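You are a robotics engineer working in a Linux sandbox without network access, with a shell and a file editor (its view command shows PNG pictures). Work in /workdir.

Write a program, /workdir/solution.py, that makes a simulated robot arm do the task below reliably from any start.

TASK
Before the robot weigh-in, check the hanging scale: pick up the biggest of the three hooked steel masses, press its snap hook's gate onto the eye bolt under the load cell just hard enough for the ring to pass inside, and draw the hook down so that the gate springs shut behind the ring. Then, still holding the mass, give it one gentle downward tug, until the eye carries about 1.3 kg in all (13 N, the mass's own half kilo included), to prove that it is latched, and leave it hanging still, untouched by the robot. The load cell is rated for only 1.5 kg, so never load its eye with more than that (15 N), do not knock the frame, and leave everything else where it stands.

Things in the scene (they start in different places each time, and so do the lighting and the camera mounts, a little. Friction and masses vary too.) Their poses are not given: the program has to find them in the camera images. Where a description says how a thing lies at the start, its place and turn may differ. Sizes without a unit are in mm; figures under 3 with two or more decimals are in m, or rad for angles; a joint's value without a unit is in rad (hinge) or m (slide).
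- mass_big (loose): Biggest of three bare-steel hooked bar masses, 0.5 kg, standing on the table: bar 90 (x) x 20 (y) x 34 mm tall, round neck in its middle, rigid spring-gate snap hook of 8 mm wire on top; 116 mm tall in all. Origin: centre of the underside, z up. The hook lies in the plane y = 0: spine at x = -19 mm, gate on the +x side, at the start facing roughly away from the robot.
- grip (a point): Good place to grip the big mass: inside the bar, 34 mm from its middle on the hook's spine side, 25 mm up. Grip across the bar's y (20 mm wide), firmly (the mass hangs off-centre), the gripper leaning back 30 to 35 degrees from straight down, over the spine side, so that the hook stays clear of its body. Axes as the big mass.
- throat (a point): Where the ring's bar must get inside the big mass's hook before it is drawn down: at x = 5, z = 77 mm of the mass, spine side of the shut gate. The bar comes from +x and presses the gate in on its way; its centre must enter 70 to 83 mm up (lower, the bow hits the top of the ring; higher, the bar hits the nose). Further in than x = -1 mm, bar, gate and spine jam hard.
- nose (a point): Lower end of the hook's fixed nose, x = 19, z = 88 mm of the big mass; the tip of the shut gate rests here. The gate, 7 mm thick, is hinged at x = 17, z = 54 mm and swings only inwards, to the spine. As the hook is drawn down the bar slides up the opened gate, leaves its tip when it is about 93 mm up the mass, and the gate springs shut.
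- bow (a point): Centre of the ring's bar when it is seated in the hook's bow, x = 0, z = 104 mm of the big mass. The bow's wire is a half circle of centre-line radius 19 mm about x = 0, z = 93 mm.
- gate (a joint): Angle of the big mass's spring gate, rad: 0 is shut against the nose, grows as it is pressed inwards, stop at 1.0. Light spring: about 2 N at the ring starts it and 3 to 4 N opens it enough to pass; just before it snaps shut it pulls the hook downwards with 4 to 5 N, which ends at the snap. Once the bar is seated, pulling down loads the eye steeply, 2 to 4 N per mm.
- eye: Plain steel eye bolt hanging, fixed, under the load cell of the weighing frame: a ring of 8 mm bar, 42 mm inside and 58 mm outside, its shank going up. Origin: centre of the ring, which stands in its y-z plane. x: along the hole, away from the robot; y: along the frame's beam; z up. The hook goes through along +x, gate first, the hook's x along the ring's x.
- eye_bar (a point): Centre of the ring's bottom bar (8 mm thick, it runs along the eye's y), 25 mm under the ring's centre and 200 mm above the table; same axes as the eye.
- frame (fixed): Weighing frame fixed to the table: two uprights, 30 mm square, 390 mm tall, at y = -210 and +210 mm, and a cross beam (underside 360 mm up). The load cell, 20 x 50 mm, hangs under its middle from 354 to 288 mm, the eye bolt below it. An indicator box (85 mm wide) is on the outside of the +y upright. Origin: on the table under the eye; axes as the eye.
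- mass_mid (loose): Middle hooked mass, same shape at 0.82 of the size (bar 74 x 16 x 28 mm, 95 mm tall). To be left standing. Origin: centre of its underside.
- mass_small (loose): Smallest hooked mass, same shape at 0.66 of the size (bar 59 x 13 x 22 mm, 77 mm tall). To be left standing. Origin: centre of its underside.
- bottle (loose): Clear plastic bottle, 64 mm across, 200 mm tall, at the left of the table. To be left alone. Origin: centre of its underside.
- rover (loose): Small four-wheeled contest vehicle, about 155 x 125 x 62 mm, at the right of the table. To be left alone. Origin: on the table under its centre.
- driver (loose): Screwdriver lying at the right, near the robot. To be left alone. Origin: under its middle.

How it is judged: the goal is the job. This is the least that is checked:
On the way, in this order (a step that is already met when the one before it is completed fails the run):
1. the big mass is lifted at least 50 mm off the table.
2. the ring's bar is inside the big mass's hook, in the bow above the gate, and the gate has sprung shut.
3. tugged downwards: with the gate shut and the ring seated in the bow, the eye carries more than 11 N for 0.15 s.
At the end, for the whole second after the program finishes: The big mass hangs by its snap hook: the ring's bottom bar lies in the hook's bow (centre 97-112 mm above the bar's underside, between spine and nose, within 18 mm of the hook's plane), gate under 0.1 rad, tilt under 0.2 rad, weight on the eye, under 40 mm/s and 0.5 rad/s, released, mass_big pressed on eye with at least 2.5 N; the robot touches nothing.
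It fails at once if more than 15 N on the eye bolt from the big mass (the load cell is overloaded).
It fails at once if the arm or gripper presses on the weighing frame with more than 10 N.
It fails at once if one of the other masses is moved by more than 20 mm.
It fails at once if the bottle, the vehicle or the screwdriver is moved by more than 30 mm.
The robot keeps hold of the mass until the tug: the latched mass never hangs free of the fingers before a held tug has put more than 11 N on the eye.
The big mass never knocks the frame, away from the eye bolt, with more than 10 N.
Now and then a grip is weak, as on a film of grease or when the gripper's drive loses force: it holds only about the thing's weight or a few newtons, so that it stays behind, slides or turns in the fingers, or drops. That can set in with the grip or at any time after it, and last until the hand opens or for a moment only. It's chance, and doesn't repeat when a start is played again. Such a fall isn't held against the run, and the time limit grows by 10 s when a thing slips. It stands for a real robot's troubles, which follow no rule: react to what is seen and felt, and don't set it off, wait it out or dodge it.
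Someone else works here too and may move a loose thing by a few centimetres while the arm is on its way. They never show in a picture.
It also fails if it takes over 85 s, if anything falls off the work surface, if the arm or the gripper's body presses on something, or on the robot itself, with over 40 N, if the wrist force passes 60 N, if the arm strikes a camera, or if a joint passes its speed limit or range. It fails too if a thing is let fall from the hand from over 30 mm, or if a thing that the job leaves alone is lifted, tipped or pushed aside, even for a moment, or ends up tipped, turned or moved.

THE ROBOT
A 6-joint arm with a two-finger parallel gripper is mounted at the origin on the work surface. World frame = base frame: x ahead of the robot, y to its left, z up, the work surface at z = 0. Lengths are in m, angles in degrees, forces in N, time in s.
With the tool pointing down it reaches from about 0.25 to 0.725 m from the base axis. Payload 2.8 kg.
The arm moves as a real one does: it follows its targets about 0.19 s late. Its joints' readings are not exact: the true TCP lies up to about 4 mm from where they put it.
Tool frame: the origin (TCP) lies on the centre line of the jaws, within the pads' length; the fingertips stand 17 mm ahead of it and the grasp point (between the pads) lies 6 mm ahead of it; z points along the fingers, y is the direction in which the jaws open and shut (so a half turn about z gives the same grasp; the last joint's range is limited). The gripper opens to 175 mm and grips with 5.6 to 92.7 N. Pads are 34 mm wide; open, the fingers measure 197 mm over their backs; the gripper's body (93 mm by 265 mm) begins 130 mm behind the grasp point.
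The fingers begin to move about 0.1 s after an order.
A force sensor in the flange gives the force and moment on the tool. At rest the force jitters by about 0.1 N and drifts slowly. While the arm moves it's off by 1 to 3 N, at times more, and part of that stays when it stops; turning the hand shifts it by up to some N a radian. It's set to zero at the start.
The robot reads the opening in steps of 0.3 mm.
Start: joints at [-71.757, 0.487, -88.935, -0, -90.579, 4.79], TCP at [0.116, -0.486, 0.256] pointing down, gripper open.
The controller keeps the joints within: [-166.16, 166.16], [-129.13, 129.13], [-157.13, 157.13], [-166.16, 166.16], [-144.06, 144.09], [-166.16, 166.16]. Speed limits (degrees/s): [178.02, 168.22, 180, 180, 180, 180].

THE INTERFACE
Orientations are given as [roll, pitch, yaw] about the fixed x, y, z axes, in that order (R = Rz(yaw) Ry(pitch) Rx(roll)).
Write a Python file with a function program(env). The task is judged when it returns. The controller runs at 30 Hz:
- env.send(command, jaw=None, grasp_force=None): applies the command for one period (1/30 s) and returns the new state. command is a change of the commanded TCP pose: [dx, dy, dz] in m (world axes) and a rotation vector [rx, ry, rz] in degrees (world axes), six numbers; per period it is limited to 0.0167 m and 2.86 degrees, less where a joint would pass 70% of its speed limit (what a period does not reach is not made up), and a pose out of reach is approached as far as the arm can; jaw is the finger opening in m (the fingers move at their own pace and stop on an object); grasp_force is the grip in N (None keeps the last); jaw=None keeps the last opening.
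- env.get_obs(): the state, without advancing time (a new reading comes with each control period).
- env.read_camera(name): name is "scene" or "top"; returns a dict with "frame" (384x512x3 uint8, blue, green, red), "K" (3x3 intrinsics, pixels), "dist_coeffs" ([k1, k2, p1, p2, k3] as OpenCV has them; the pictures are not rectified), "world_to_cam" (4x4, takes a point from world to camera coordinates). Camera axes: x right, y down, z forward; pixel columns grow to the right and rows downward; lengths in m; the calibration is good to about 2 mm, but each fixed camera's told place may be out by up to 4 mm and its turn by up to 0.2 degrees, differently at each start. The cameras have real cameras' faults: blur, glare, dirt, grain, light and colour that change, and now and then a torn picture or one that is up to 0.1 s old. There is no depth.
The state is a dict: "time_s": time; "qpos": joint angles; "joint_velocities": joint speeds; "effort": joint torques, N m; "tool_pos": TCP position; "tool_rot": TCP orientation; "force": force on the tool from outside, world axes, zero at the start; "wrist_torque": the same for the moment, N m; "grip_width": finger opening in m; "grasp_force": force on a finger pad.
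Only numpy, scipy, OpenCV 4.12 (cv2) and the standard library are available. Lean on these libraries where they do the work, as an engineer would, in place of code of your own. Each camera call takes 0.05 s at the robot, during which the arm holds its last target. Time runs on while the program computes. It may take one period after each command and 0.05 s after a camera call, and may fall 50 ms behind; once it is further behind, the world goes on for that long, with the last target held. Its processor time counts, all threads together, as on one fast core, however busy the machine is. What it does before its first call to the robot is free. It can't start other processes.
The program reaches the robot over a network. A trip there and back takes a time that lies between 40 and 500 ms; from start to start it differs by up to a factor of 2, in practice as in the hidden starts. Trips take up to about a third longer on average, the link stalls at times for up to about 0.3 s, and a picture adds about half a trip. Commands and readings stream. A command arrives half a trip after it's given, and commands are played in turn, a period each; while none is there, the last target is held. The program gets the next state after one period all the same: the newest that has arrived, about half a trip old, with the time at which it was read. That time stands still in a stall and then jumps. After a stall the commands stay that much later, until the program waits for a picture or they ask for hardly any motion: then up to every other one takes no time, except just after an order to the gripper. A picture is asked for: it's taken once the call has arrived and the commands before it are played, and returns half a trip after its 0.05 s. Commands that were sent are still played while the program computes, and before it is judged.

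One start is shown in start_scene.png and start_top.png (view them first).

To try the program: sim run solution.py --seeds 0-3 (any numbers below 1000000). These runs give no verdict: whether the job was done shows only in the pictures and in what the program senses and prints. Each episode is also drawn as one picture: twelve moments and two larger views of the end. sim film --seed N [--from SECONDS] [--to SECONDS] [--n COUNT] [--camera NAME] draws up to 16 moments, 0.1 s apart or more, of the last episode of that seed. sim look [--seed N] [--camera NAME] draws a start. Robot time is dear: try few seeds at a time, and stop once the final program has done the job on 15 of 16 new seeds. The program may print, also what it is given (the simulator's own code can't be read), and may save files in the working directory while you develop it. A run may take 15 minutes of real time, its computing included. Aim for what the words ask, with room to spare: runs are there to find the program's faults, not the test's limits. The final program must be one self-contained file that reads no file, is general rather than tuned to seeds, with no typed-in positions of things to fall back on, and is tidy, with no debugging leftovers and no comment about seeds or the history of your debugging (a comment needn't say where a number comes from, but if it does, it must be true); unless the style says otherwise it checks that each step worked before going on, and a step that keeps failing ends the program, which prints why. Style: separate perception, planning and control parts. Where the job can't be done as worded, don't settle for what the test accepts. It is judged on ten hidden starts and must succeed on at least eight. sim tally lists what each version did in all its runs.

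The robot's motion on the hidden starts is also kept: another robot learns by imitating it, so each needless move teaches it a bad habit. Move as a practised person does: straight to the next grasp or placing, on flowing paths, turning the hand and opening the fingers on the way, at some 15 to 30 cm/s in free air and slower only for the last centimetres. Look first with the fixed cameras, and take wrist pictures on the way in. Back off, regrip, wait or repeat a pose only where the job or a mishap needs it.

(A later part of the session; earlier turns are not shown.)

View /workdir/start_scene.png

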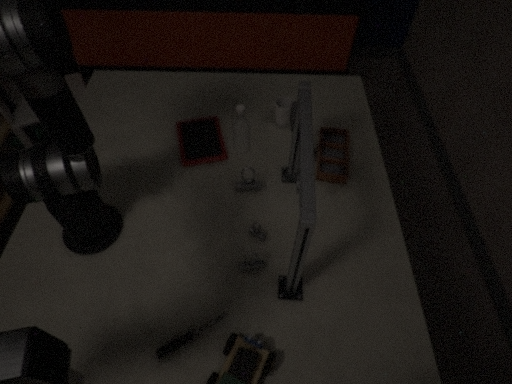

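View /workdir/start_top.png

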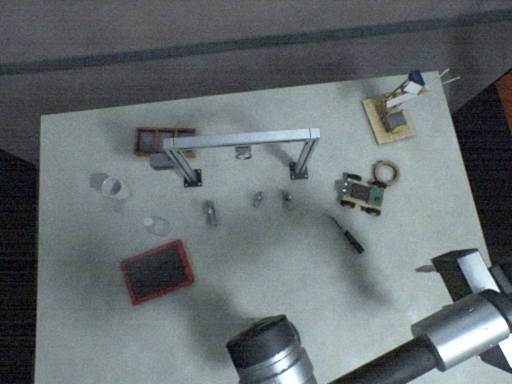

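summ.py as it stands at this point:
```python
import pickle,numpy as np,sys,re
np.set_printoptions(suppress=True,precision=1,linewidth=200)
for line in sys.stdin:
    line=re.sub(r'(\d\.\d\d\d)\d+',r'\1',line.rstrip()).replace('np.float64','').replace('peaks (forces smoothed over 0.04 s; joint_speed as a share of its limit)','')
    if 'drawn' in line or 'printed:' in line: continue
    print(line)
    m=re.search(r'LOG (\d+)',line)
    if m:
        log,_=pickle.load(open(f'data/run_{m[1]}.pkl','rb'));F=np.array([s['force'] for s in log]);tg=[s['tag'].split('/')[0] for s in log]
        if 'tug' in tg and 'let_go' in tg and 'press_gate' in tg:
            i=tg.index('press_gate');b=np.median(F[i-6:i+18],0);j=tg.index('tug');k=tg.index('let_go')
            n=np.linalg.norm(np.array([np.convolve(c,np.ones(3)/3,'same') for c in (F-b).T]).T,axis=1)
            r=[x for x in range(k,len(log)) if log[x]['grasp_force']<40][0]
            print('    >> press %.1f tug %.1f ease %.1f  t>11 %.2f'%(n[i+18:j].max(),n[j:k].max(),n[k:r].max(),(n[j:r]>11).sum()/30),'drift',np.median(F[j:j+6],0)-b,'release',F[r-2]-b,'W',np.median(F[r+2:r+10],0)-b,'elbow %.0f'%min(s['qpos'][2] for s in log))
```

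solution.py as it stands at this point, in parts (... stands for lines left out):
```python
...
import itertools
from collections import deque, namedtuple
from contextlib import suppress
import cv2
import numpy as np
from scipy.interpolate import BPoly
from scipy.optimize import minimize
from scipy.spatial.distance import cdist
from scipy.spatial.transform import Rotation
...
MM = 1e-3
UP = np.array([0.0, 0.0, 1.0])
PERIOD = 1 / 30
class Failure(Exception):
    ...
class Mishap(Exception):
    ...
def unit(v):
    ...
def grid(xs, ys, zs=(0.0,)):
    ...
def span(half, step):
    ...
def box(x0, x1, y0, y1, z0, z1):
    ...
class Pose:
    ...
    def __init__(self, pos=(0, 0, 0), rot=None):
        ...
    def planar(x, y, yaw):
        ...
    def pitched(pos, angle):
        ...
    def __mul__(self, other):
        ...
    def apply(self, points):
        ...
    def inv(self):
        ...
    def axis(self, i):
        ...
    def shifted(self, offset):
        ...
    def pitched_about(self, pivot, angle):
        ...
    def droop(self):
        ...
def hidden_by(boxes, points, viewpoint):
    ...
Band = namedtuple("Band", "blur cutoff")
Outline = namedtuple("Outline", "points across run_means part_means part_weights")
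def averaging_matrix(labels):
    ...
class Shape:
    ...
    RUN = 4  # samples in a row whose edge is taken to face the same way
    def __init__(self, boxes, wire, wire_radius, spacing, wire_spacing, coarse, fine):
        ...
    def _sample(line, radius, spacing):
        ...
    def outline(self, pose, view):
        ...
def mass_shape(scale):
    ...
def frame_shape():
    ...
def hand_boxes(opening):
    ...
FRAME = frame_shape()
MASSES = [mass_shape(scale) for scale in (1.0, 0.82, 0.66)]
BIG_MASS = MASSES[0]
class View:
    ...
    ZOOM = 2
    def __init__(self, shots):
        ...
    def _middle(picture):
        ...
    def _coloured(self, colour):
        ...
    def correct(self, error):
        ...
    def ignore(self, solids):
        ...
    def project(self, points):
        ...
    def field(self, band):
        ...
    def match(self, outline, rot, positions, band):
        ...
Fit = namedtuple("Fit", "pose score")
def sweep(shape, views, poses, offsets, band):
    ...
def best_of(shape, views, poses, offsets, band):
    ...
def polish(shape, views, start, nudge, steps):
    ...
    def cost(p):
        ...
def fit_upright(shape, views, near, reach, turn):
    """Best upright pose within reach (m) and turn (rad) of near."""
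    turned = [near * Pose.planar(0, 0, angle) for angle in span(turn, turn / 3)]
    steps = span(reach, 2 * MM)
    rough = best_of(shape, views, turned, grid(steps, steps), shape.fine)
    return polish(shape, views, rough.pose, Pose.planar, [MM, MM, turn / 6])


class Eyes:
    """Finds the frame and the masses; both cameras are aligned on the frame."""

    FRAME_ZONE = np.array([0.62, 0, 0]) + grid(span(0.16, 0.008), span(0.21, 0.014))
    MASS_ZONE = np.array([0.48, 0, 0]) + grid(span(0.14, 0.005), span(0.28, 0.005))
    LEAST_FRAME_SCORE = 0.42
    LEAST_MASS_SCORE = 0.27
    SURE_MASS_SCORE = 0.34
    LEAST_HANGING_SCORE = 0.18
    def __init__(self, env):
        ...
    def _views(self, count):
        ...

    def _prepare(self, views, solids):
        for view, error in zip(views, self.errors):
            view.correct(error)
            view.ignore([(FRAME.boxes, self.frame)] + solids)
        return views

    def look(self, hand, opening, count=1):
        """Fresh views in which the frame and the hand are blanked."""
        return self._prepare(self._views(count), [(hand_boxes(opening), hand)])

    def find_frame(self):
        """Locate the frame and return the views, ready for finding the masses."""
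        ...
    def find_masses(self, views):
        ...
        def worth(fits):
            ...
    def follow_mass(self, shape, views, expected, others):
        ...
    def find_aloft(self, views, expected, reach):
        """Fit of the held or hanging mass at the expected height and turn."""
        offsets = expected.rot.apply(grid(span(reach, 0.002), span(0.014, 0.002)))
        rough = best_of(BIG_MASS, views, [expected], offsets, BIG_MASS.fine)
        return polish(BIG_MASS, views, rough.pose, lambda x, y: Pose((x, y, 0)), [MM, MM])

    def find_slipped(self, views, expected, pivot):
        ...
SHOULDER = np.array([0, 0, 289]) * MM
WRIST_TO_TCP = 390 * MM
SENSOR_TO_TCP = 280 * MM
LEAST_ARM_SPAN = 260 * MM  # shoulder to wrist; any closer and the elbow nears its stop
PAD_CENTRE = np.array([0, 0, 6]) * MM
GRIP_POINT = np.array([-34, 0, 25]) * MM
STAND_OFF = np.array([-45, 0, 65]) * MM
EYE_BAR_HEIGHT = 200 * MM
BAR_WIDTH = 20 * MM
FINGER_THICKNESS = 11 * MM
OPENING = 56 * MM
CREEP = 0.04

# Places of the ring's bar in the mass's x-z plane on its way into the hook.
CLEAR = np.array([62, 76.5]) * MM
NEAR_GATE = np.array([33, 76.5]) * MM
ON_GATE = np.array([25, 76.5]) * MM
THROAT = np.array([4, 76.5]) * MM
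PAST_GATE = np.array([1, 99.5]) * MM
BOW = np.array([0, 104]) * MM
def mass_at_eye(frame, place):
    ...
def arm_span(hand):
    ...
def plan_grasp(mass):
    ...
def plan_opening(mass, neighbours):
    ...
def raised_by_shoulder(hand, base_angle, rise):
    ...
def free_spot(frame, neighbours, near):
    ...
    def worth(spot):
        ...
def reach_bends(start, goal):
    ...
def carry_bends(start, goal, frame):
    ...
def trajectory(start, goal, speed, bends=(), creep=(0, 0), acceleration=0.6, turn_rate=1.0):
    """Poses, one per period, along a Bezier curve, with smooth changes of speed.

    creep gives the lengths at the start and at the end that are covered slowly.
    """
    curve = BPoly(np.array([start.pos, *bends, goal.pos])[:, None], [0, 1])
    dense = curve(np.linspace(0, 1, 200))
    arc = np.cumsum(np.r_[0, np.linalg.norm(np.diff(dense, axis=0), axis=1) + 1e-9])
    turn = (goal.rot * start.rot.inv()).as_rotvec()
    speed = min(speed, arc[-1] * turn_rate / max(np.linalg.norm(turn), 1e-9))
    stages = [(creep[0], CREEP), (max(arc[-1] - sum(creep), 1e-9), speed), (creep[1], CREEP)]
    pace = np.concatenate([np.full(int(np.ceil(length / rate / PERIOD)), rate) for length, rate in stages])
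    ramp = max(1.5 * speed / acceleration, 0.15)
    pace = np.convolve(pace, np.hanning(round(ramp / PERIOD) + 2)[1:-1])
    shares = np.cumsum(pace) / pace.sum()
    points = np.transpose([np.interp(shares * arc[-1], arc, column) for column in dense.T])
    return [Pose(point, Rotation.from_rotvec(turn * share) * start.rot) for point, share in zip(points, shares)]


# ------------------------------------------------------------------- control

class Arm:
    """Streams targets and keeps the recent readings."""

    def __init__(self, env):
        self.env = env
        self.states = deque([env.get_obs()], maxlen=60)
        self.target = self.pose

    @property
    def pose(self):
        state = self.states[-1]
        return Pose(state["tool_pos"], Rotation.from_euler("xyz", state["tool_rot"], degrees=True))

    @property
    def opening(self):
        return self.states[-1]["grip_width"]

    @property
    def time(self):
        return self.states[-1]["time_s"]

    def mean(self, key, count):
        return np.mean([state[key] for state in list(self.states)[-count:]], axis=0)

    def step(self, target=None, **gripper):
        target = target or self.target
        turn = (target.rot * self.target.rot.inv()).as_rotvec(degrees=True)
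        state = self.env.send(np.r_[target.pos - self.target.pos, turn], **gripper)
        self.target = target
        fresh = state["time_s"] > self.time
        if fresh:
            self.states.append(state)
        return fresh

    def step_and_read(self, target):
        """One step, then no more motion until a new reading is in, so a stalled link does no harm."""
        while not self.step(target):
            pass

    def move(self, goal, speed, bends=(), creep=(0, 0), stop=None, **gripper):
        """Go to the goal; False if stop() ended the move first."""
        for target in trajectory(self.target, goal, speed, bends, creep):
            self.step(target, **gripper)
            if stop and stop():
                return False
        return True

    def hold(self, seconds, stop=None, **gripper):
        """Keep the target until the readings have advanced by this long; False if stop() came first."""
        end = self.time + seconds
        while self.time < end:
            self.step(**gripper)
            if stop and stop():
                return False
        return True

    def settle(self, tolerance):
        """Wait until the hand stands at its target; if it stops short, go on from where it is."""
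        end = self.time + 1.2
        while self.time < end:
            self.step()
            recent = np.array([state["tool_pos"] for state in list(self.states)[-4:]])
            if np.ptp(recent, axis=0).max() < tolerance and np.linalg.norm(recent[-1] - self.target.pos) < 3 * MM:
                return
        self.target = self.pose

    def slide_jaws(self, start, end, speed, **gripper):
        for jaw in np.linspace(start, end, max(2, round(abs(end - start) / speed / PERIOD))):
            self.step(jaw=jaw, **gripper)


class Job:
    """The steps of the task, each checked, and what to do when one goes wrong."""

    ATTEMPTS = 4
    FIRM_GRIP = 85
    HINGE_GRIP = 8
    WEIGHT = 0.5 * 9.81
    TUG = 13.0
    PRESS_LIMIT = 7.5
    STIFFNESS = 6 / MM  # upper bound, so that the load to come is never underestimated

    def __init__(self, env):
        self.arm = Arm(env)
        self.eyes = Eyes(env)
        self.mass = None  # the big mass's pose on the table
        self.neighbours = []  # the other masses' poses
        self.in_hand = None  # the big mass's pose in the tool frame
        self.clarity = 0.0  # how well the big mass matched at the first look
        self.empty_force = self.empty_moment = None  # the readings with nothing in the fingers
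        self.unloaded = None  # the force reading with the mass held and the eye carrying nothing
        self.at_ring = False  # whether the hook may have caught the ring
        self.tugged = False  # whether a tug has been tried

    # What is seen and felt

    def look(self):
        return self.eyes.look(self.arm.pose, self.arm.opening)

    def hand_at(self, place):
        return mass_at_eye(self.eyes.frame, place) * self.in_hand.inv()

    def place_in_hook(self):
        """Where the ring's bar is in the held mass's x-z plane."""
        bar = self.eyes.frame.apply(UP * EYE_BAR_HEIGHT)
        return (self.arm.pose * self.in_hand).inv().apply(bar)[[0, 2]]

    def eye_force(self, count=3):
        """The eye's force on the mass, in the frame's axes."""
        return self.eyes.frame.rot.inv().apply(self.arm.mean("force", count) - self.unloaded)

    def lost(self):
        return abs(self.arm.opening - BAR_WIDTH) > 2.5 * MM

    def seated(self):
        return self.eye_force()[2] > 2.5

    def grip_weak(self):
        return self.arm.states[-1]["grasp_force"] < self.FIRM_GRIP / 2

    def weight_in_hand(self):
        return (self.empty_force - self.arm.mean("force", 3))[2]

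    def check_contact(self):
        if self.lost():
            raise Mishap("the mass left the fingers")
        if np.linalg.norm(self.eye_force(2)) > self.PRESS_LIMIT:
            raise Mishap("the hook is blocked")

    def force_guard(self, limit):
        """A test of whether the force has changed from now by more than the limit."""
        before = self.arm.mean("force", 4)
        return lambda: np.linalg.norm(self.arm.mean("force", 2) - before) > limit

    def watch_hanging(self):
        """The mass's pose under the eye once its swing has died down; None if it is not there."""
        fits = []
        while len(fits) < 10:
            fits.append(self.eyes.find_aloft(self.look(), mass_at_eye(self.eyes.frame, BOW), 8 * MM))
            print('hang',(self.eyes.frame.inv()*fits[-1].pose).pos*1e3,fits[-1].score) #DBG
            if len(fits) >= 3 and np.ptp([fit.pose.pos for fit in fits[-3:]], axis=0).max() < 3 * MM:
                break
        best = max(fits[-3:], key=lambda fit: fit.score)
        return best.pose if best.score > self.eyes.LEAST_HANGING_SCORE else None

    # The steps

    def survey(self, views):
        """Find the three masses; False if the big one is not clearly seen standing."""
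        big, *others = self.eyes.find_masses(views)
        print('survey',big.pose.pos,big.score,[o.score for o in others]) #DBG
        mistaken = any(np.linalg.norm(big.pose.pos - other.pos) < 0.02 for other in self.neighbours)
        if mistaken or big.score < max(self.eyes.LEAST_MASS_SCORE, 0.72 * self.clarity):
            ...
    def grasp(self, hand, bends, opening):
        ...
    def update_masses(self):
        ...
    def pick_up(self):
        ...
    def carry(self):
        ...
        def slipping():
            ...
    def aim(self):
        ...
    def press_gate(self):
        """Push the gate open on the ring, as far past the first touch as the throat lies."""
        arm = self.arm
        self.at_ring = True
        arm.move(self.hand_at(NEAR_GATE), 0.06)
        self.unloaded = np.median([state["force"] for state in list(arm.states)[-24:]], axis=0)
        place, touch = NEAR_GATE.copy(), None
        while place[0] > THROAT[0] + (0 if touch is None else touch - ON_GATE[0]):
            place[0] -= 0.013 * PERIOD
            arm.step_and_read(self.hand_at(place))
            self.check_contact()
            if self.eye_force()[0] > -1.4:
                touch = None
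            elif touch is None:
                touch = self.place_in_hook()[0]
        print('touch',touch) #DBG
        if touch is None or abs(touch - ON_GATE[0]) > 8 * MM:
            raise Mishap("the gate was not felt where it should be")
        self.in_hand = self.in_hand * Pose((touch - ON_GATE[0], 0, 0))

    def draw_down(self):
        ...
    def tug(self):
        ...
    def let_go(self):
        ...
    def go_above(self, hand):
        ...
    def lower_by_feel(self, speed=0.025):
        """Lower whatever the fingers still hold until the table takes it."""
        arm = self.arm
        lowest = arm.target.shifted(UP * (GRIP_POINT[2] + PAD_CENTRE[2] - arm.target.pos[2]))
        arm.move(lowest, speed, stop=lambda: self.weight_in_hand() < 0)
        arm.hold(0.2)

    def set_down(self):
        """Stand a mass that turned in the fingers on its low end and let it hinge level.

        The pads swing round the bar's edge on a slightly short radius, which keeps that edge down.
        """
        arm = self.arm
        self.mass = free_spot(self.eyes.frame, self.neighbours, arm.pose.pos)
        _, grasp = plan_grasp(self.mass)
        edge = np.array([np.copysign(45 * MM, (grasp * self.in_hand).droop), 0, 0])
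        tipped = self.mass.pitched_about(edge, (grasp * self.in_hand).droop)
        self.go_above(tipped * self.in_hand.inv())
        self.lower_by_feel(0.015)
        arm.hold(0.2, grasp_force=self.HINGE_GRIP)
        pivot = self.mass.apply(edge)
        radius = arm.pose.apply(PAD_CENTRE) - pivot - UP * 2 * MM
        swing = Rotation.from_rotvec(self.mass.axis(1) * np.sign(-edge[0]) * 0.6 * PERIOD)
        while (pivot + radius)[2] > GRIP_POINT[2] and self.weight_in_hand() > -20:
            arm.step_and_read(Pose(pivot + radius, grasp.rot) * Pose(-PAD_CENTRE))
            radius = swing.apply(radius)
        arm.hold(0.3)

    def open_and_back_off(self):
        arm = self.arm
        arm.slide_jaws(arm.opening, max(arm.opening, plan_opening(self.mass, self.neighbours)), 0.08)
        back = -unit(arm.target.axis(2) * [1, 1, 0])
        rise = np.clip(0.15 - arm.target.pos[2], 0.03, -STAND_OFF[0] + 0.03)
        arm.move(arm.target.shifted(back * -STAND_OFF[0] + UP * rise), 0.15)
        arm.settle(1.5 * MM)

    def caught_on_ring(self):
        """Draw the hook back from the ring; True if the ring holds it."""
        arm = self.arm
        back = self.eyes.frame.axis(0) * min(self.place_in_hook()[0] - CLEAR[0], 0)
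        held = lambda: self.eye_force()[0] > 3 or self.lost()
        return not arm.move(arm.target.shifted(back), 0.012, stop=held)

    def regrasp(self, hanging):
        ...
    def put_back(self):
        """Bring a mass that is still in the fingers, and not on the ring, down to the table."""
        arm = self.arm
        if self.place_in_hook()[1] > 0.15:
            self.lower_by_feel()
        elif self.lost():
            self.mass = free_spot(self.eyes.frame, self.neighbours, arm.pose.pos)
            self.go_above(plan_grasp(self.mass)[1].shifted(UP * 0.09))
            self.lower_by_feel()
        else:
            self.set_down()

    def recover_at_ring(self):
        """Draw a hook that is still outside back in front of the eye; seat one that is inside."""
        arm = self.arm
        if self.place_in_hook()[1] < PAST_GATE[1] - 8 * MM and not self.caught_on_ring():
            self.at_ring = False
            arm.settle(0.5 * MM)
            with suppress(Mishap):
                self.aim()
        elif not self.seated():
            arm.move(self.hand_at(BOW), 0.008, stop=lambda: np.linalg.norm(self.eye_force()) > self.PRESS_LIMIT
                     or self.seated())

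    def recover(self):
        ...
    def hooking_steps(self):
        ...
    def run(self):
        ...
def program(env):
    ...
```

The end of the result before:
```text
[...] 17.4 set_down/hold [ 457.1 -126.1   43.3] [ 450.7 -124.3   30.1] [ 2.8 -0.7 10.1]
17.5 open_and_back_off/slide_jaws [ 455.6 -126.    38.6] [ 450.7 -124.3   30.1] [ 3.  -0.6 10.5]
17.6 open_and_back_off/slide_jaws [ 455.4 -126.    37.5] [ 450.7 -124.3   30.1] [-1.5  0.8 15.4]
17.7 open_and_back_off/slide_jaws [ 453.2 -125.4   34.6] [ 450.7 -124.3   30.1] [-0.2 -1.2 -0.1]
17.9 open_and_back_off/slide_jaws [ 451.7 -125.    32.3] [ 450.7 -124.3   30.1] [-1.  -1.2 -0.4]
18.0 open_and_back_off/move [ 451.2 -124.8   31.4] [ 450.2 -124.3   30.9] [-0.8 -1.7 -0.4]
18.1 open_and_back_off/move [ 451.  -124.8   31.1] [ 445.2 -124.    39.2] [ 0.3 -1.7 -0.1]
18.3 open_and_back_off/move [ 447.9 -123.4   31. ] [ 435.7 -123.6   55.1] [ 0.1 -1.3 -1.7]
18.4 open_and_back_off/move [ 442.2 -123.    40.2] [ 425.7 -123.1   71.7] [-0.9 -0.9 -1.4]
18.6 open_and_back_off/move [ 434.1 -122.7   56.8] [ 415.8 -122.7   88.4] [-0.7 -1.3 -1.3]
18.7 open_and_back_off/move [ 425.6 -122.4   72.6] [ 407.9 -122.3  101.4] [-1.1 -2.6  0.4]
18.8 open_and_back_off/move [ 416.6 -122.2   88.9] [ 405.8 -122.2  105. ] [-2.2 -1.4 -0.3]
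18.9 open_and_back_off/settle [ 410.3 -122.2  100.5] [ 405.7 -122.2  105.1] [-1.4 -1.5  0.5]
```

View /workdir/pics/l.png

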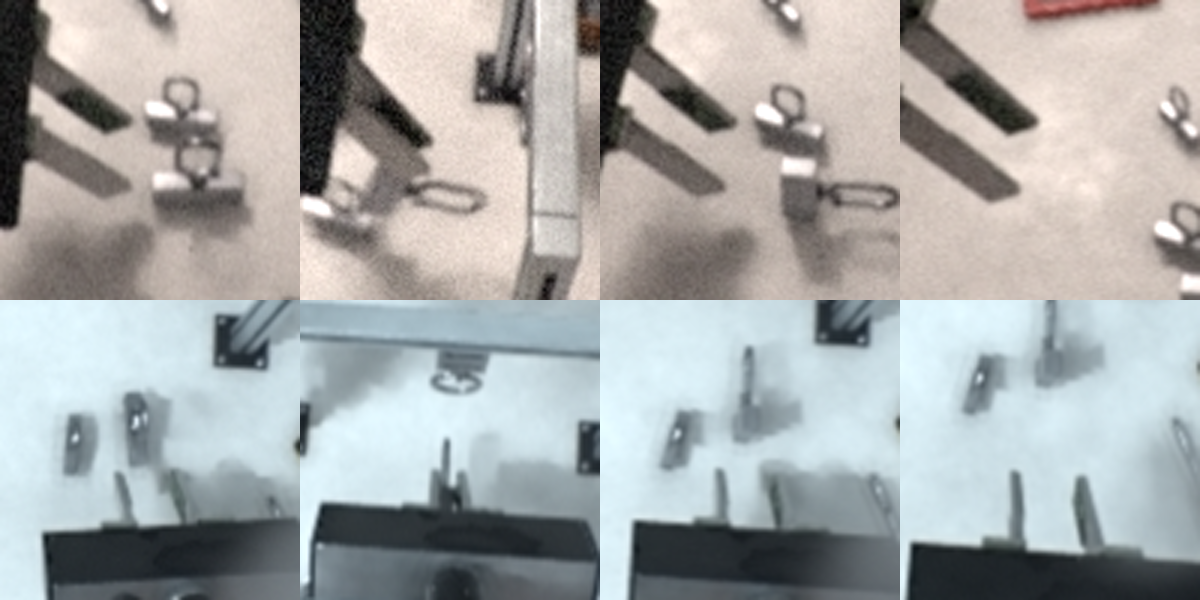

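```bash
cd /workdir; python3 - <<'E'
s=open('solution.py').read()
def rep(a,b,n=1):
    global s
    assert s.count(a)==n,(a,s.count(a))
    s=s.replace(a,b)
def between(a,b,new):
    global s
    i=s.index(a);j=s.index(b,i) if b else len(s);s=s[:i]+new+s[j:]
between("    def settle(","    def slide_jaws",'''    def settle(self, tolerance):
        """Wait until the hand stands at its target; if it stops short, go on from where it is."""
        start = self.time
        while self.time < start + 4:
            self.step()
            recent = np.array([state["tool_pos"] for state in list(self.states)[-4:]])
            if np.ptp(recent, axis=0).max() < tolerance:
                if np.linalg.norm(recent[-1] - self.target.pos) < 3 * MM:
                    return
                if self.time > start + 1.5:
                    self.target = self.pose
                    return
        raise Failure("the arm does not come to rest")

''')
between("    def watch_hanging(","    # The steps",'''    def watch_hanging(self):
        """The mass's pose under the eye once its swing has died down; None if it is not there."""
        fits = [self.eyes.find_aloft(self.look(), mass_at_eye(self.eyes.frame, BOW), 6 * MM)]
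        for _ in range(14):
            fits.append(self.eyes.track(self.look(), fits[0].pose))
            print('hang',(self.eyes.frame.inv()*fits[-1].pose).pos*1e3,fits[-1].score) #DBG
            if len(fits) >= 3 and np.ptp([fit.pose.pos for fit in fits[-3:]], axis=0).max() < 2.5 * MM:
                break
        else:
            print("the mass may still be swinging")
        best = max(fits[-3:], key=lambda fit: fit.score)
        return best.pose if best.score > self.eyes.LEAST_HANGING_SCORE else None

''')
rep('''        return polish(BIG_MASS, views, rough.pose, lambda x, y: Pose((x, y, 0)), [MM, MM])
''','''        return self.track(views, rough.pose)

    def track(self, views, near):
        """Fit of the big mass after a small sideways shift."""
        return polish(BIG_MASS, views, near, lambda x, y: Pose((x, y, 0)), [MM, MM])
''')
between("    def set_down(","    def open_and_back_off",'''    def set_down(self):
        """Stand a mass that turned in the fingers on its low edge and let it hinge level."""
        arm = self.arm
        self.mass = free_spot(self.eyes.frame, self.neighbours, arm.pose.pos)
        _, grasp = plan_grasp(self.mass)
        droop = (grasp * self.in_hand).droop
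        edge = np.array([np.copysign(45 * MM, droop), 0, 0])
        self.go_above(self.mass.pitched_about(edge, droop) * self.in_hand.inv())
        self.lower_by_feel(0.015)
        if abs(droop) > self.STEEPEST_HINGE:
            return
        arm.hold(0.2, grasp_force=self.HINGE_GRIP)
        pivot = self.mass.apply(edge)
        radius = arm.pose.apply(PAD_CENTRE) - pivot
        swing = Rotation.from_rotvec(self.mass.axis(1) * np.sign(-droop) * 0.6 * PERIOD)
        while (pivot + radius)[2] > GRIP_POINT[2] and self.weight_in_hand() > -12:
            radius = swing.apply(radius)
            arm.step_and_read(Pose(pivot + radius, grasp.rot) * Pose(-PAD_CENTRE))
        arm.hold(0.3)

''')
rep("    HINGE_GRIP = 8\n","    HINGE_GRIP = 8\n    STEEPEST_HINGE = 1.25  # steeper than this, the mass stands on its end and will not tip back\n")
rep("abs(touch - ON_GATE[0]) > 8 * MM","abs(touch - ON_GATE[0]) > 10 * MM")
rep("rise = np.clip(0.15 - arm.target.pos[2], 0.03, -STAND_OFF[0] + 0.03)\n        arm.move(arm.target.shifted(back * -STAND_OFF[0] + UP * rise), 0.15)","rise = np.clip(0.15 - arm.target.pos[2], 0.03, 0.075)\n        arm.move(arm.target.shifted(back * 0.045 + UP * rise), 0.15)")
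rep('''        held = lambda: self.eye_force()[0] > 3 or self.lost()
        return not arm.move(arm.target.shifted(back), 0.012, stop=held)''','''        return not arm.move(arm.target.shifted(back), 0.012, stop=lambda: self.eye_force()[0] > 3 or self.lost())''')
rep('''            arm.move(self.hand_at(BOW), 0.008, stop=lambda: np.linalg.norm(self.eye_force()) > self.PRESS_LIMIT
                     or self.seated())''','''            arm.move(self.hand_at(BOW), 0.008, stop=lambda: self.seated() or self.blocked())''')
rep('''        if np.linalg.norm(self.eye_force(2)) > self.PRESS_LIMIT:
''','''        if self.blocked():
''')
rep('''    def seated(self):''','''    def blocked(self):
        return np.linalg.norm(self.eye_force(2)) > self.PRESS_LIMIT

    def seated(self):''')
rep("if self.place_in_hook()[1] > 0.15:","if arm.pose.pos[2] < 0.1:")
rep("def look(self, hand, opening, count=1):","def look(self, hand, opening):");rep("self._views(count), [(hand","self._views(1), [(hand")
rep("    FRAME_ZONE = ","    # The parts of the table that are searched.\n    FRAME_ZONE = ")
rep("CREEP = 0.04","CREEP = 0.04  # speed close to things")
open('src.py','w').write(s)
E
cat > mk.sh <<'E'
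grep -v '#DBG' src.py > solution.py; cat src.py wrap.py > dev0.py; cat solution.py wrap.py > dev1.py
E
sh mk.sh; echo "PLAN={'72728':('carry',50,4,0),'88998':('draw_down',40,15,1)}" > plan.py; cat dev0.py plan.py inj.py > dev.py; sim run dev.py --seeds 5,14 | python3 summ.py; sed -n '/^# -* planning/,$p' solution.py; awk 'length>120' solution.py
```

```text
seed 5: ran (23.28 s, 1.47 s of it while the program computed)
  : {'wrist_N': 8.46, 'joint_speed': 0.52}
    INJECT ('draw_down', 40, 15, 1)
    survey [0.420 0.148 0.    ] 0.578 [(0.613), (0.472)]
    follow [ 0.040 -0.063  0.    ] 0.552
    opening 0.056 -147.0
    share 0.980
    aim [-1.132 -2.519  0.    ] 0.377 [-2.105 -1.910 -1.858] 0.971 0.389
    touch 0.025
    latch proved with 12.5 N on the eye
    [-0.767 -1.831 12.343] [0.000 0.096]
    hang [ 0.656 -0.062 96.    ] 0.380
    hang [ 0.418  0.009 96.    ] 0.388
    the mass hangs from the eye
    LOG 88998
    >> press 5.2 tug 12.6 ease 12.7  t>11 1.50 drift [ 0.2 -0.2  6.1] release [0.1 0.6 5.6] W [ 0.3 -0.1  5.3] elbow -148
seed 14: ran (39.7 s, 2.63 s of it while the program computed)
  : {'wrist_N': 14.01, 'joint_speed': 0.36}
    INJECT ('carry', 50, 4, 0)
    survey [0.522 0.187 0.    ] 0.563 [(0.467), (0.488)]
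    follow [-0.056 -0.077  0.    ] 0.518
    opening 0.056 -147.0
    share 0.842
    aim [28.421 -6.492  0.    ] 0.262 [-21.803   0.884 -16.431] 35.526 0.413
    mishap: the mass is not held firmly and level
    survey [ 0.593 -0.008  0.    ] 0.519 [(0.319), (0.328)]
    follow [-0.503 -0.671  0.    ] 0.513
    opening 0.056 -147.000
    share 0.842
    aim [0.820 1.066 0.    ] 0.404 [ 0.135  1.065 -0.781] 0.671 0.408
    touch 0.025
    latch proved with 12.6 N on the eye
    [-1.639  0.784 12.447] [-0.000  0.104]
    hang [-0.453 -0.109 96.    ] 0.416
    hang [-0.497 -0.212 96.    ] 0.411
    the mass hangs from the eye
    LOG 72728
    >> press 4.7 tug 12.8 ease 12.8  t>11 1.83 drift [-0.1  0.3  0.1] release [-0.3 -0.1  9.2] W [-0.1  0.   3.9] elbow -145
2 run
# ------------------------------------------------------------------ planning

SHOULDER = np.array([0, 0, 289]) * MM
WRIST_TO_TCP = 390 * MM
SENSOR_TO_TCP = 280 * MM
LEAST_ARM_SPAN = 260 * MM  # shoulder to wrist; any closer and the elbow nears its stop
PAD_CENTRE = np.array([0, 0, 6]) * MM
GRIP_POINT = np.array([-34, 0, 25]) * MM
STAND_OFF = np.array([-45, 0, 65]) * MM
EYE_BAR_HEIGHT = 200 * MM
BAR_WIDTH = 20 * MM
FINGER_THICKNESS = 11 * MM
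OPENING = 56 * MM
CREEP = 0.04  # speed close to things

# Places of the ring's bar in the mass's x-z plane on its way into the hook.
CLEAR = np.array([62, 76.5]) * MM
NEAR_GATE = np.array([33, 76.5]) * MM
ON_GATE = np.array([25, 76.5]) * MM
THROAT = np.array([4, 76.5]) * MM
PAST_GATE = np.array([1, 99.5]) * MM
BOW = np.array([0, 104]) * MM


def mass_at_eye(frame, place):
    """The upright mass's pose that brings the ring's bar to the given place in its hook."""
    return frame * Pose((-place[0], 0, EYE_BAR_HEIGHT - place[1]))


def arm_span(hand):
    return np.linalg.norm(hand.apply(-UP * WRIST_TO_TCP) - SHOULDER)


def plan_grasp(mass):
    """Hand poses standing off and on the bar; the hand leans back less if the elbow needs the room."""
    for lean in np.radians(np.arange(33, 13, -1)):
        grasp = mass * Pose(GRIP_POINT, Rotation.from_euler("xy", [np.pi, -lean])) * Pose(-PAD_CENTRE)
        stand_off = grasp.shifted(mass.rot.apply(STAND_OFF))
        if min(arm_span(grasp), arm_span(stand_off)) > LEAST_ARM_SPAN:
            return stand_off, grasp
    raise Failure("the mass stands too close to the robot's base")


def plan_opening(mass, neighbours):
    """The jaw opening, narrowed so that a finger passes midway between the bar and a close neighbour."""
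    opening = OPENING
    for shape, neighbour in zip(MASSES[1:], neighbours):
        x, y, _ = (mass.inv() * neighbour).apply(shape.points).T
        beside_fingers = (x > -0.11) & (x < -0.005)
        if beside_fingers.any():
            gap = np.abs(y[beside_fingers]).min() - BAR_WIDTH / 2
            opening = min(opening, BAR_WIDTH + gap - FINGER_THICKNESS)
    return max(opening, BAR_WIDTH + 11 * MM)


def raised_by_shoulder(hand, base_angle, rise):
    """The hand lifted by the shoulder joint alone.

    In a straight lift the elbow or the wrist breaks free first and turns downwards,
    which adds to the load on the eye before it eases.
    """
    shoulder = Pose(SHOULDER, Rotation.from_rotvec(UP * base_angle))
    return shoulder.pitched_about(np.zeros(3), -rise / np.linalg.norm(hand.pos[:2])) * shoulder.inv() * hand


def free_spot(frame, neighbours, near):
    """A place in front of the frame with room to tip a mass down, close to the given point."""
    obstacles = [mass.pos for mass in neighbours] + [frame.apply([0, side * 0.21, 0]) for side in (-1, 1)]
    footprint = grid(np.arange(-0.06, 0.17, 0.02), [0.0])
    spots = [frame * Pose(offset) for offset in grid([-0.16, -0.14, -0.12], span(0.2, 0.01))]
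    spots = [spot for spot in spots if abs(spot.pos[1]) < 0.19 and spot.pos[0] > 0.45]

    def worth(spot):
        room = cdist(spot.apply(footprint), obstacles).min()
        return min(room, 0.09) - 0.05 * np.linalg.norm(spot.pos[:2] - near[:2])

    return max(spots, key=worth)


def reach_bends(start, goal):
    """Bezier handles that swing the hand round the base and bring it down on the goal."""
    way = np.linalg.norm(goal.pos - start.pos)
    round_base = unit(np.cross(UP, start.pos))
    round_base *= np.sign(round_base @ (goal.pos - start.pos))
    return [start.pos + 0.35 * way * round_base, goal.pos + min(0.4 * way, 0.16) * unit(UP - goal.axis(2))]


def carry_bends(start, goal, frame):
    """Bezier handles that lift the mass over its neighbours and keep it short of the uprights."""
    ahead = frame.axis(0)
    depth = min((start.pos - goal.pos) @ ahead, -35 * MM)
    above = np.r_[start.pos[:2], goal.pos[2] + 10 * MM]
    above += ahead * (depth - (start.pos - goal.pos) @ ahead)
    return [np.r_[start.pos[:2], goal.pos[2]], above, above, goal.pos + ahead * depth + UP * 10 * MM]


def trajectory(start, goal, speed, bends=(), creep=(0, 0), acceleration=0.6, turn_rate=1.0):
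    """Poses, one per period, along a Bezier curve, with smooth changes of speed.

    creep gives the lengths at the start and at the end that are covered slowly.
    """
    curve = BPoly(np.array([start.pos, *bends, goal.pos])[:, None], [0, 1])
    dense = curve(np.linspace(0, 1, 200))
    arc = np.cumsum(np.r_[0, np.linalg.norm(np.diff(dense, axis=0), axis=1) + 1e-9])
    turn = (goal.rot * start.rot.inv()).as_rotvec()
    speed = min(speed, arc[-1] * turn_rate / max(np.linalg.norm(turn), 1e-9))
    stages = [(creep[0], CREEP), (max(arc[-1] - sum(creep), 1e-9), speed), (creep[1], CREEP)]
    pace = np.concatenate([np.full(int(np.ceil(length / rate / PERIOD)), rate) for length, rate in stages])
    ramp = max(1.5 * speed / acceleration, 0.15)
    pace = np.convolve(pace, np.hanning(round(ramp / PERIOD) + 2)[1:-1])
    shares = np.cumsum(pace) / pace.sum()
    points = np.transpose([np.interp(shares * arc[-1], arc, column) for column in dense.T])
    return [Pose(point, Rotation.from_rotvec(turn * share) * start.rot) for point, share in zip(points, shares)]


# ------------------------------------------------------------------- control

class Arm:
    """Streams targets and keeps the recent readings."""

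    def __init__(self, env):
        self.env = env
        self.states = deque([env.get_obs()], maxlen=60)
        self.target = self.pose

    @property
    def pose(self):
        state = self.states[-1]
        return Pose(state["tool_pos"], Rotation.from_euler("xyz", state["tool_rot"], degrees=True))

    @property
    def opening(self):
        return self.states[-1]["grip_width"]

    @property
    def time(self):
        return self.states[-1]["time_s"]

    def mean(self, key, count):
        return np.mean([state[key] for state in list(self.states)[-count:]], axis=0)

    def step(self, target=None, **gripper):
        target = target or self.target
        turn = (target.rot * self.target.rot.inv()).as_rotvec(degrees=True)
        state = self.env.send(np.r_[target.pos - self.target.pos, turn], **gripper)
        self.target = target
        fresh = state["time_s"] > self.time
        if fresh:
            self.states.append(state)
        return fresh

    def step_and_read(self, target):
        """One step, then no more motion until a new reading is in, so a stalled link does no harm."""
        while not self.step(target):
            pass

    def move(self, goal, speed, bends=(), creep=(0, 0), stop=None, **gripper):
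        """Go to the goal; False if stop() ended the move first."""
        for target in trajectory(self.target, goal, speed, bends, creep):
            self.step(target, **gripper)
            if stop and stop():
                return False
        return True

    def hold(self, seconds, stop=None, **gripper):
        """Keep the target until the readings have advanced by this long; False if stop() came first."""
        end = self.time + seconds
        while self.time < end:
            self.step(**gripper)
            if stop and stop():
                return False
        return True

    def settle(self, tolerance):
        """Wait until the hand stands at its target; if it stops short, go on from where it is."""
        start = self.time
        while self.time < start + 4:
            self.step()
            recent = np.array([state["tool_pos"] for state in list(self.states)[-4:]])
            if np.ptp(recent, axis=0).max() < tolerance:
                if np.linalg.norm(recent[-1] - self.target.pos) < 3 * MM:
                    return
                if self.time > start + 1.5:
                    self.target = self.pose
                    return
        raise Failure("the arm does not come to rest")

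    def slide_jaws(self, start, end, speed, **gripper):
        for jaw in np.linspace(start, end, max(2, round(abs(end - start) / speed / PERIOD))):
            self.step(jaw=jaw, **gripper)


class Job:
    """The steps of the task, each checked, and what to do when one goes wrong."""

    ATTEMPTS = 4
    FIRM_GRIP = 85
    HINGE_GRIP = 8
    STEEPEST_HINGE = 1.25  # steeper than this, the mass stands on its end and will not tip back
    WEIGHT = 0.5 * 9.81
    TUG = 13.0
    PRESS_LIMIT = 7.5
    STIFFNESS = 6 / MM  # upper bound, so that the load to come is never underestimated

    def __init__(self, env):
        self.arm = Arm(env)
        self.eyes = Eyes(env)
        self.mass = None  # the big mass's pose on the table
        self.neighbours = []  # the other masses' poses
        self.in_hand = None  # the big mass's pose in the tool frame
        self.clarity = 0.0  # how well the big mass matched at the first look
        self.empty_force = self.empty_moment = None  # the readings with nothing in the fingers
        self.unloaded = None  # the force reading with the mass held and the eye carrying nothing
        self.at_ring = False  # whether the hook may have caught the ring
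        self.tugged = False  # whether a tug has been tried

    # What is seen and felt

    def look(self):
        return self.eyes.look(self.arm.pose, self.arm.opening)

    def hand_at(self, place):
        return mass_at_eye(self.eyes.frame, place) * self.in_hand.inv()

    def place_in_hook(self):
        """Where the ring's bar is in the held mass's x-z plane."""
        bar = self.eyes.frame.apply(UP * EYE_BAR_HEIGHT)
        return (self.arm.pose * self.in_hand).inv().apply(bar)[[0, 2]]

    def eye_force(self, count=3):
        """The eye's force on the mass, in the frame's axes."""
        return self.eyes.frame.rot.inv().apply(self.arm.mean("force", count) - self.unloaded)

    def lost(self):
        return abs(self.arm.opening - BAR_WIDTH) > 2.5 * MM

    def blocked(self):
        return np.linalg.norm(self.eye_force(2)) > self.PRESS_LIMIT

    def seated(self):
        return self.eye_force()[2] > 2.5

    def grip_weak(self):
        return self.arm.states[-1]["grasp_force"] < self.FIRM_GRIP / 2

    def weight_in_hand(self):
        return (self.empty_force - self.arm.mean("force", 3))[2]

    def check_contact(self):
        if self.lost():
            raise Mishap("the mass left the fingers")
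        if self.blocked():
            raise Mishap("the hook is blocked")

    def force_guard(self, limit):
        """A test of whether the force has changed from now by more than the limit."""
        before = self.arm.mean("force", 4)
        return lambda: np.linalg.norm(self.arm.mean("force", 2) - before) > limit

    def watch_hanging(self):
        """The mass's pose under the eye once its swing has died down; None if it is not there."""
        fits = [self.eyes.find_aloft(self.look(), mass_at_eye(self.eyes.frame, BOW), 6 * MM)]
        for _ in range(14):
            fits.append(self.eyes.track(self.look(), fits[0].pose))
            if len(fits) >= 3 and np.ptp([fit.pose.pos for fit in fits[-3:]], axis=0).max() < 2.5 * MM:
                break
        else:
            print("the mass may still be swinging")
        best = max(fits[-3:], key=lambda fit: fit.score)
        return best.pose if best.score > self.eyes.LEAST_HANGING_SCORE else None

    # The steps

    def survey(self, views):
        """Find the three masses; False if the big one is not clearly seen standing."""
        big, *others = self.eyes.find_masses(views)
        mistaken = any(np.linalg.norm(big.pose.pos - other.pos) < 0.02 for other in self.neighbours)
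        if mistaken or big.score < max(self.eyes.LEAST_MASS_SCORE, 0.72 * self.clarity):
            return False
        self.mass = big.pose
        if not self.neighbours:
            self.neighbours, self.clarity = [fit.pose for fit in others], big.score
        return True

    def grasp(self, hand, bends, opening):
        """Slide the open fingers over the bar and close them gently."""
        arm = self.arm
        bumped = self.force_guard(5)
        if not (arm.move(hand, 0.12, bends, (0, 24 * MM), bumped, jaw=opening) and arm.hold(0.1, bumped)):
            arm.move(arm.pose.shifted(UP * 5 * MM), 0.1)
            raise Mishap("the fingers bumped into something")
        self.empty_force, self.empty_moment = arm.mean("force", 4), arm.mean("wrist_torque", 4)
        arm.slide_jaws(opening, BAR_WIDTH / 2, 0.07, grasp_force=self.FIRM_GRIP)
        arm.hold(0.3, jaw=0.0)
        if self.lost() or self.grip_weak():
            raise Mishap("the fingers have no firm hold on the bar")

    def update_masses(self):
        """Look again from close by, in case something was moved meanwhile."""
        views = self.look()
        fit = self.eyes.follow_mass(BIG_MASS, views, self.mass, self.neighbours)
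        if fit.score < self.eyes.LEAST_MASS_SCORE:
            raise Mishap("the mass is no longer where it was")
        self.mass = fit.pose
        for i, shape in enumerate(MASSES[1:]):
            if np.linalg.norm(self.neighbours[i].pos - self.mass.pos) < 0.11:
                fit = self.eyes.follow_mass(shape, views, self.neighbours[i], [self.mass, self.neighbours[1 - i]])
                if fit.score > self.eyes.SURE_MASS_SCORE:
                    self.neighbours[i] = fit.pose

    def pick_up(self):
        arm = self.arm
        stand_off, _ = plan_grasp(self.mass)
        arm.move(stand_off, 0.3, reach_bends(arm.target, stand_off), jaw=OPENING)
        arm.settle(1.5 * MM)
        self.update_masses()
        stand_off, grasp = plan_grasp(self.mass)
        self.grasp(grasp, [stand_off.pos] * 2, plan_opening(self.mass, self.neighbours))
        self.in_hand = arm.pose.inv() * self.mass
        self.in_hand.pos[1] = 0

    def carry(self):
        """Lift off gently, feeling that the whole weight comes along, and go to the eye."""
        arm = self.arm
        floor, across = arm.pose.pos[2], self.mass.axis(1)
        lever = (self.mass.pos - arm.pose.apply(-UP * SENSOR_TO_TCP)) @ self.mass.axis(0)

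        def slipping():
            lift = arm.pose.pos[2] - floor
            share = (arm.mean("wrist_torque", 3) - self.empty_moment) @ across / (lever * self.WEIGHT)
            return self.lost() or (lift < 30 * MM and (self.grip_weak() or (lift > 4 * MM and share < 0.65)))

        goal = self.hand_at(CLEAR)
        if not arm.move(goal, 0.22, carry_bends(arm.target, goal, self.eyes.frame), (14 * MM, 0), slipping):
            raise Mishap("the mass slipped in the fingers")
        arm.settle(0.5 * MM)

    def aim(self):
        """Measure how the mass sits in the hand, in front of the eye."""
        if self.lost():
            raise Mishap("the mass left the fingers")
        hand = self.arm.pose
        expected = hand * self.in_hand
        views = self.look()
        level = self.eyes.find_aloft(views, expected, 0.03)
        slipped = self.eyes.find_slipped(views, expected, GRIP_POINT)
        turned = abs(slipped.pose.droop - expected.droop) > 0.08 and slipped.score > level.score + 0.04
        self.in_hand = hand.inv() * (slipped if turned else level).pose
        if turned or self.grip_weak():
            raise Mishap("the mass is not held firmly and level")

    def press_gate(self):
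        """Push the gate open on the ring, as far past the first touch as the throat lies."""
        arm = self.arm
        self.at_ring = True
        arm.move(self.hand_at(NEAR_GATE), 0.06)
        self.unloaded = np.median([state["force"] for state in list(arm.states)[-24:]], axis=0)
        place, touch = NEAR_GATE.copy(), None
        while place[0] > THROAT[0] + (0 if touch is None else touch - ON_GATE[0]):
            place[0] -= 0.013 * PERIOD
            arm.step_and_read(self.hand_at(place))
            self.check_contact()
            if self.eye_force()[0] > -1.4:
                touch = None
            elif touch is None:
                touch = self.place_in_hook()[0]
        if touch is None or abs(touch - ON_GATE[0]) > 10 * MM:
            raise Mishap("the gate was not felt where it should be")
        self.in_hand = self.in_hand * Pose((touch - ON_GATE[0], 0, 0))

    def draw_down(self):
        """Lower the hook until the gate's push is gone, which shows that it has sprung shut."""
        arm = self.arm
        for target in trajectory(arm.target, self.hand_at(PAST_GATE), 0.014):
            arm.step_and_read(target)
            if self.seated():
                return
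            self.check_contact()
        place = PAST_GATE.copy()
        while np.linalg.norm(self.eye_force()) > 1.2 and not self.seated():
            place[1] += 0.004 * PERIOD
            arm.step_and_read(self.hand_at(place))
            self.check_contact()
            if place[1] > BOW[1] + 4 * MM:
                raise Mishap("the gate did not spring shut")

    def tug(self):
        """Pull down until the eye carries the proof load, allowing for steps not yet felt."""
        arm = self.arm
        self.tugged = True
        unfelt = deque(maxlen=11)
        travel, proved, deadline = 0.0, 0, arm.time + 10
        while proved < 8:
            load = np.linalg.norm(self.eye_force())
            room = (self.TUG + 0.3 - load) / self.STIFFNESS - sum(unfelt)
            step = np.clip(0.3 * room, 0, 0.005 * PERIOD)
            arm.step_and_read(arm.target.shifted(-UP * step))
            unfelt.append(step)
            travel += step
            proved = proved + 1 if load > self.TUG - 0.8 else 0
            if self.lost() or travel > 20 * MM or arm.time > deadline:
                raise Mishap("the mass slid in the fingers during the tug")
        print(f"latch proved with {np.linalg.norm(self.eye_force(6)):.1f} N on the eye")

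    def let_go(self):
        """Ease off until the eye carries little more than the mass, open and draw back."""
        arm = self.arm
        start, base_angle = arm.target, np.radians(arm.states[-1]["qpos"][0])
        rise = 0.0
        while rise < 8 * MM and self.eye_force(2)[2] > self.WEIGHT + 5.5:
            rise += (0.009 if rise < 2.5 * MM else 0.003) * PERIOD
            arm.step_and_read(raised_by_shoulder(start, base_angle, rise))
        arm.slide_jaws(BAR_WIDTH - MM, OPENING, 0.08)
        arm.move(arm.target.shifted(self.eyes.frame.rot.apply(STAND_OFF)), 0.15)
        arm.settle(1.5 * MM)

    # Recovery

    def go_above(self, hand):
        """Carry the mass over its neighbours to just above the given hand pose."""
        arm = self.arm
        goal = hand.shifted(UP * 25 * MM)
        height = max(arm.target.pos[2], goal.pos[2] + 0.1)
        leave = np.r_[(arm.target.pos - 0.04 * self.eyes.frame.axis(0))[:2], height]
        arm.move(goal, 0.15, [leave] * 2 + [np.r_[goal.pos[:2], height]] * 3)

    def lower_by_feel(self, speed=0.025):
        """Lower whatever the fingers still hold until the table takes it."""
        arm = self.arm
        lowest = arm.target.shifted(UP * (GRIP_POINT[2] + PAD_CENTRE[2] - arm.target.pos[2]))
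        arm.move(lowest, speed, stop=lambda: self.weight_in_hand() < 0)
        arm.hold(0.2)

    def set_down(self):
        """Stand a mass that turned in the fingers on its low edge and let it hinge level."""
        arm = self.arm
        self.mass = free_spot(self.eyes.frame, self.neighbours, arm.pose.pos)
        _, grasp = plan_grasp(self.mass)
        droop = (grasp * self.in_hand).droop
        edge = np.array([np.copysign(45 * MM, droop), 0, 0])
        self.go_above(self.mass.pitched_about(edge, droop) * self.in_hand.inv())
        self.lower_by_feel(0.015)
        if abs(droop) > self.STEEPEST_HINGE:
            return
        arm.hold(0.2, grasp_force=self.HINGE_GRIP)
        pivot = self.mass.apply(edge)
        radius = arm.pose.apply(PAD_CENTRE) - pivot
        swing = Rotation.from_rotvec(self.mass.axis(1) * np.sign(-droop) * 0.6 * PERIOD)
        while (pivot + radius)[2] > GRIP_POINT[2] and self.weight_in_hand() > -12:
            radius = swing.apply(radius)
            arm.step_and_read(Pose(pivot + radius, grasp.rot) * Pose(-PAD_CENTRE))
        arm.hold(0.3)

    def open_and_back_off(self):
        arm = self.arm
        arm.slide_jaws(arm.opening, max(arm.opening, plan_opening(self.mass, self.neighbours)), 0.08)
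        back = -unit(arm.target.axis(2) * [1, 1, 0])
        rise = np.clip(0.15 - arm.target.pos[2], 0.03, 0.075)
        arm.move(arm.target.shifted(back * 0.045 + UP * rise), 0.15)
        arm.settle(1.5 * MM)

    def caught_on_ring(self):
        """Draw the hook back from the ring; True if the ring holds it."""
        arm = self.arm
        back = self.eyes.frame.axis(0) * min(self.place_in_hook()[0] - CLEAR[0], 0)
        return not arm.move(arm.target.shifted(back), 0.012, stop=lambda: self.eye_force()[0] > 3 or self.lost())

    def regrasp(self, hanging):
        """Take the latched mass again where it hangs."""
        arm = self.arm
        stand_off, grasp = plan_grasp(hanging)
        weight = np.clip((arm.mean("force", 4) - self.unloaded)[2], 0.85 * self.WEIGHT, 1.2 * self.WEIGHT)
        self.unloaded = arm.mean("force", 4) - UP * weight
        self.grasp(grasp, [stand_off.pos], OPENING)
        self.in_hand = arm.pose.inv() * hanging

    def put_back(self):
        """Bring a mass that is still in the fingers, and not on the ring, down to the table."""
        arm = self.arm
        if arm.pose.pos[2] < 0.1:
            self.lower_by_feel()
        elif self.lost():
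            self.mass = free_spot(self.eyes.frame, self.neighbours, arm.pose.pos)
            self.go_above(plan_grasp(self.mass)[1].shifted(UP * 0.09))
            self.lower_by_feel()
        else:
            self.set_down()

    def recover_at_ring(self):
        """Draw a hook that is still outside back in front of the eye; seat one that is inside."""
        arm = self.arm
        if self.place_in_hook()[1] < PAST_GATE[1] - 8 * MM and not self.caught_on_ring():
            self.at_ring = False
            arm.settle(0.5 * MM)
            with suppress(Mishap):
                self.aim()
        elif not self.seated():
            arm.move(self.hand_at(BOW), 0.008, stop=lambda: self.seated() or self.blocked())

    def recover(self):
        """Get to a known state after a mishap and return the steps that lead from it to the tug."""
        arm = self.arm
        arm.hold(0.4)
        if self.in_hand and arm.opening > 3 * MM:
            if self.at_ring and not self.tugged:
                self.recover_at_ring()
                if self.at_ring and self.seated() and not self.lost():
                    return []
            if not self.at_ring and self.weight_in_hand() > 1.5:
                self.put_back()
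        self.open_and_back_off()
        self.in_hand = None
        hanging = self.at_ring and self.watch_hanging()
        if hanging:
            return [lambda: self.regrasp(hanging)]
        self.at_ring = self.tugged = False
        if not self.survey(self.look()):
            arm.move(arm.target.shifted(UP * 0.15 - unit(arm.target.pos * [1, 1, 0]) * 0.08), 0.25)
            arm.settle(1.5 * MM)
            if not self.survey(self.look()):
                raise Failure("the big mass neither hangs nor stands; it has probably fallen over")
        return self.hooking_steps()

    # The whole job

    def hooking_steps(self):
        return [self.pick_up, self.carry, self.aim, self.press_gate, self.draw_down]

    def run(self):
        if not self.survey(self.eyes.find_frame()):
            raise Failure("the big mass cannot be seen")
        steps = self.hooking_steps()
        for _ in range(self.ATTEMPTS):
            try:
                for step in steps + [self.tug, self.let_go]:
                    step()
                if not self.watch_hanging():
                    raise Mishap("the mass is not seen hanging")
                print("the mass hangs from the eye")
                return
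            except Mishap as mishap:
                print(f"mishap: {mishap}")
                steps = self.recover()
        raise Failure(f"no success in {self.ATTEMPTS} attempts")


def program(env):
    try:
        Job(env).run()
    except Failure as reason:
        print(f"stopped: {reason}")
```

```bash
cd /workdir; sed -i 's/raise Mishap("the mass is not seen hanging")/raise Failure("the mass is not seen hanging after its release")/' src.py; sh mk.sh; sim run solution.py --seeds 100-107 | grep -v "printed:" | sed 's/peaks (forces.*limit)//'
```

```text
seed 100: ran (23.15 s, 1.46 s of it while the program computed)
  : {'wrist_N': 9.61, 'joint_speed': 0.31}
    latch proved with 12.5 N on the eye
    the mass hangs from the eye
seed 101: ran (23.34 s, 1.57 s of it while the program computed)
  : {'wrist_N': 9.68, 'joint_speed': 0.25}
    latch proved with 12.6 N on the eye
    the mass hangs from the eye
seed 102: ran (38.63 s, 2.51 s of it while the program computed)
  : {'wrist_N': 14.33, 'joint_speed': 0.34}; upsets: ['mass_big was moved 26 mm at 4.9 s']
    mishap: the mass is not held firmly and level
    latch proved with 12.5 N on the eye
    the mass hangs from the eye
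seed 103: ran (23.43 s, 1.55 s of it while the program computed)
  : {'wrist_N': 8.86, 'joint_speed': 0.27}; upsets: ['mass_big was moved 18 mm at 3.9 s']
    latch proved with 12.4 N on the eye
    the mass hangs from the eye
seed 104: ran (23.24 s, 1.44 s of it while the program computed)
  : {'wrist_N': 9.76, 'joint_speed': 0.39}
    latch proved with 12.8 N on the eye
    the mass hangs from the eye
seed 105: ran (24.68 s, 1.5 s of it while the program computed)
  : {'wrist_N': 8.77, 'joint_speed': 0.34}; upsets: ['mass_big was moved 29 mm at 4.1 s']
    latch proved with 12.8 N on the eye
    the mass hangs from the eye
seed 106: ran (24.23 s, 1.5 s of it while the program computed)
  : {'wrist_N': 8.54, 'joint_speed': 0.42}
    latch proved with 12.7 N on the eye
    the mass hangs from the eye
seed 107: ran (22.91 s, 1.46 s of it while the program computed)
  : {'wrist_N': 9.37, 'joint_speed': 0.41}
    latch proved with 12.5 N on the eye
    the mass hangs from the eye
seed 100 drawn, picture: /workdir/pics/film_68_100.png
seed 101 drawn, picture: /workdir/pics/film_68_101.png
seed 102 drawn, picture: /workdir/pics/film_68_102.png
seed 103 drawn, picture: /workdir/pics/film_68_103.png
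seed 104 drawn, picture: /workdir/pics/film_68_104.png
seed 105 drawn, picture: /workdir/pics/film_68_105.png
seed 106 drawn, picture: /workdir/pics/film_68_106.png
seed 107 drawn, picture: /workdir/pics/film_68_107.png
8 run
```

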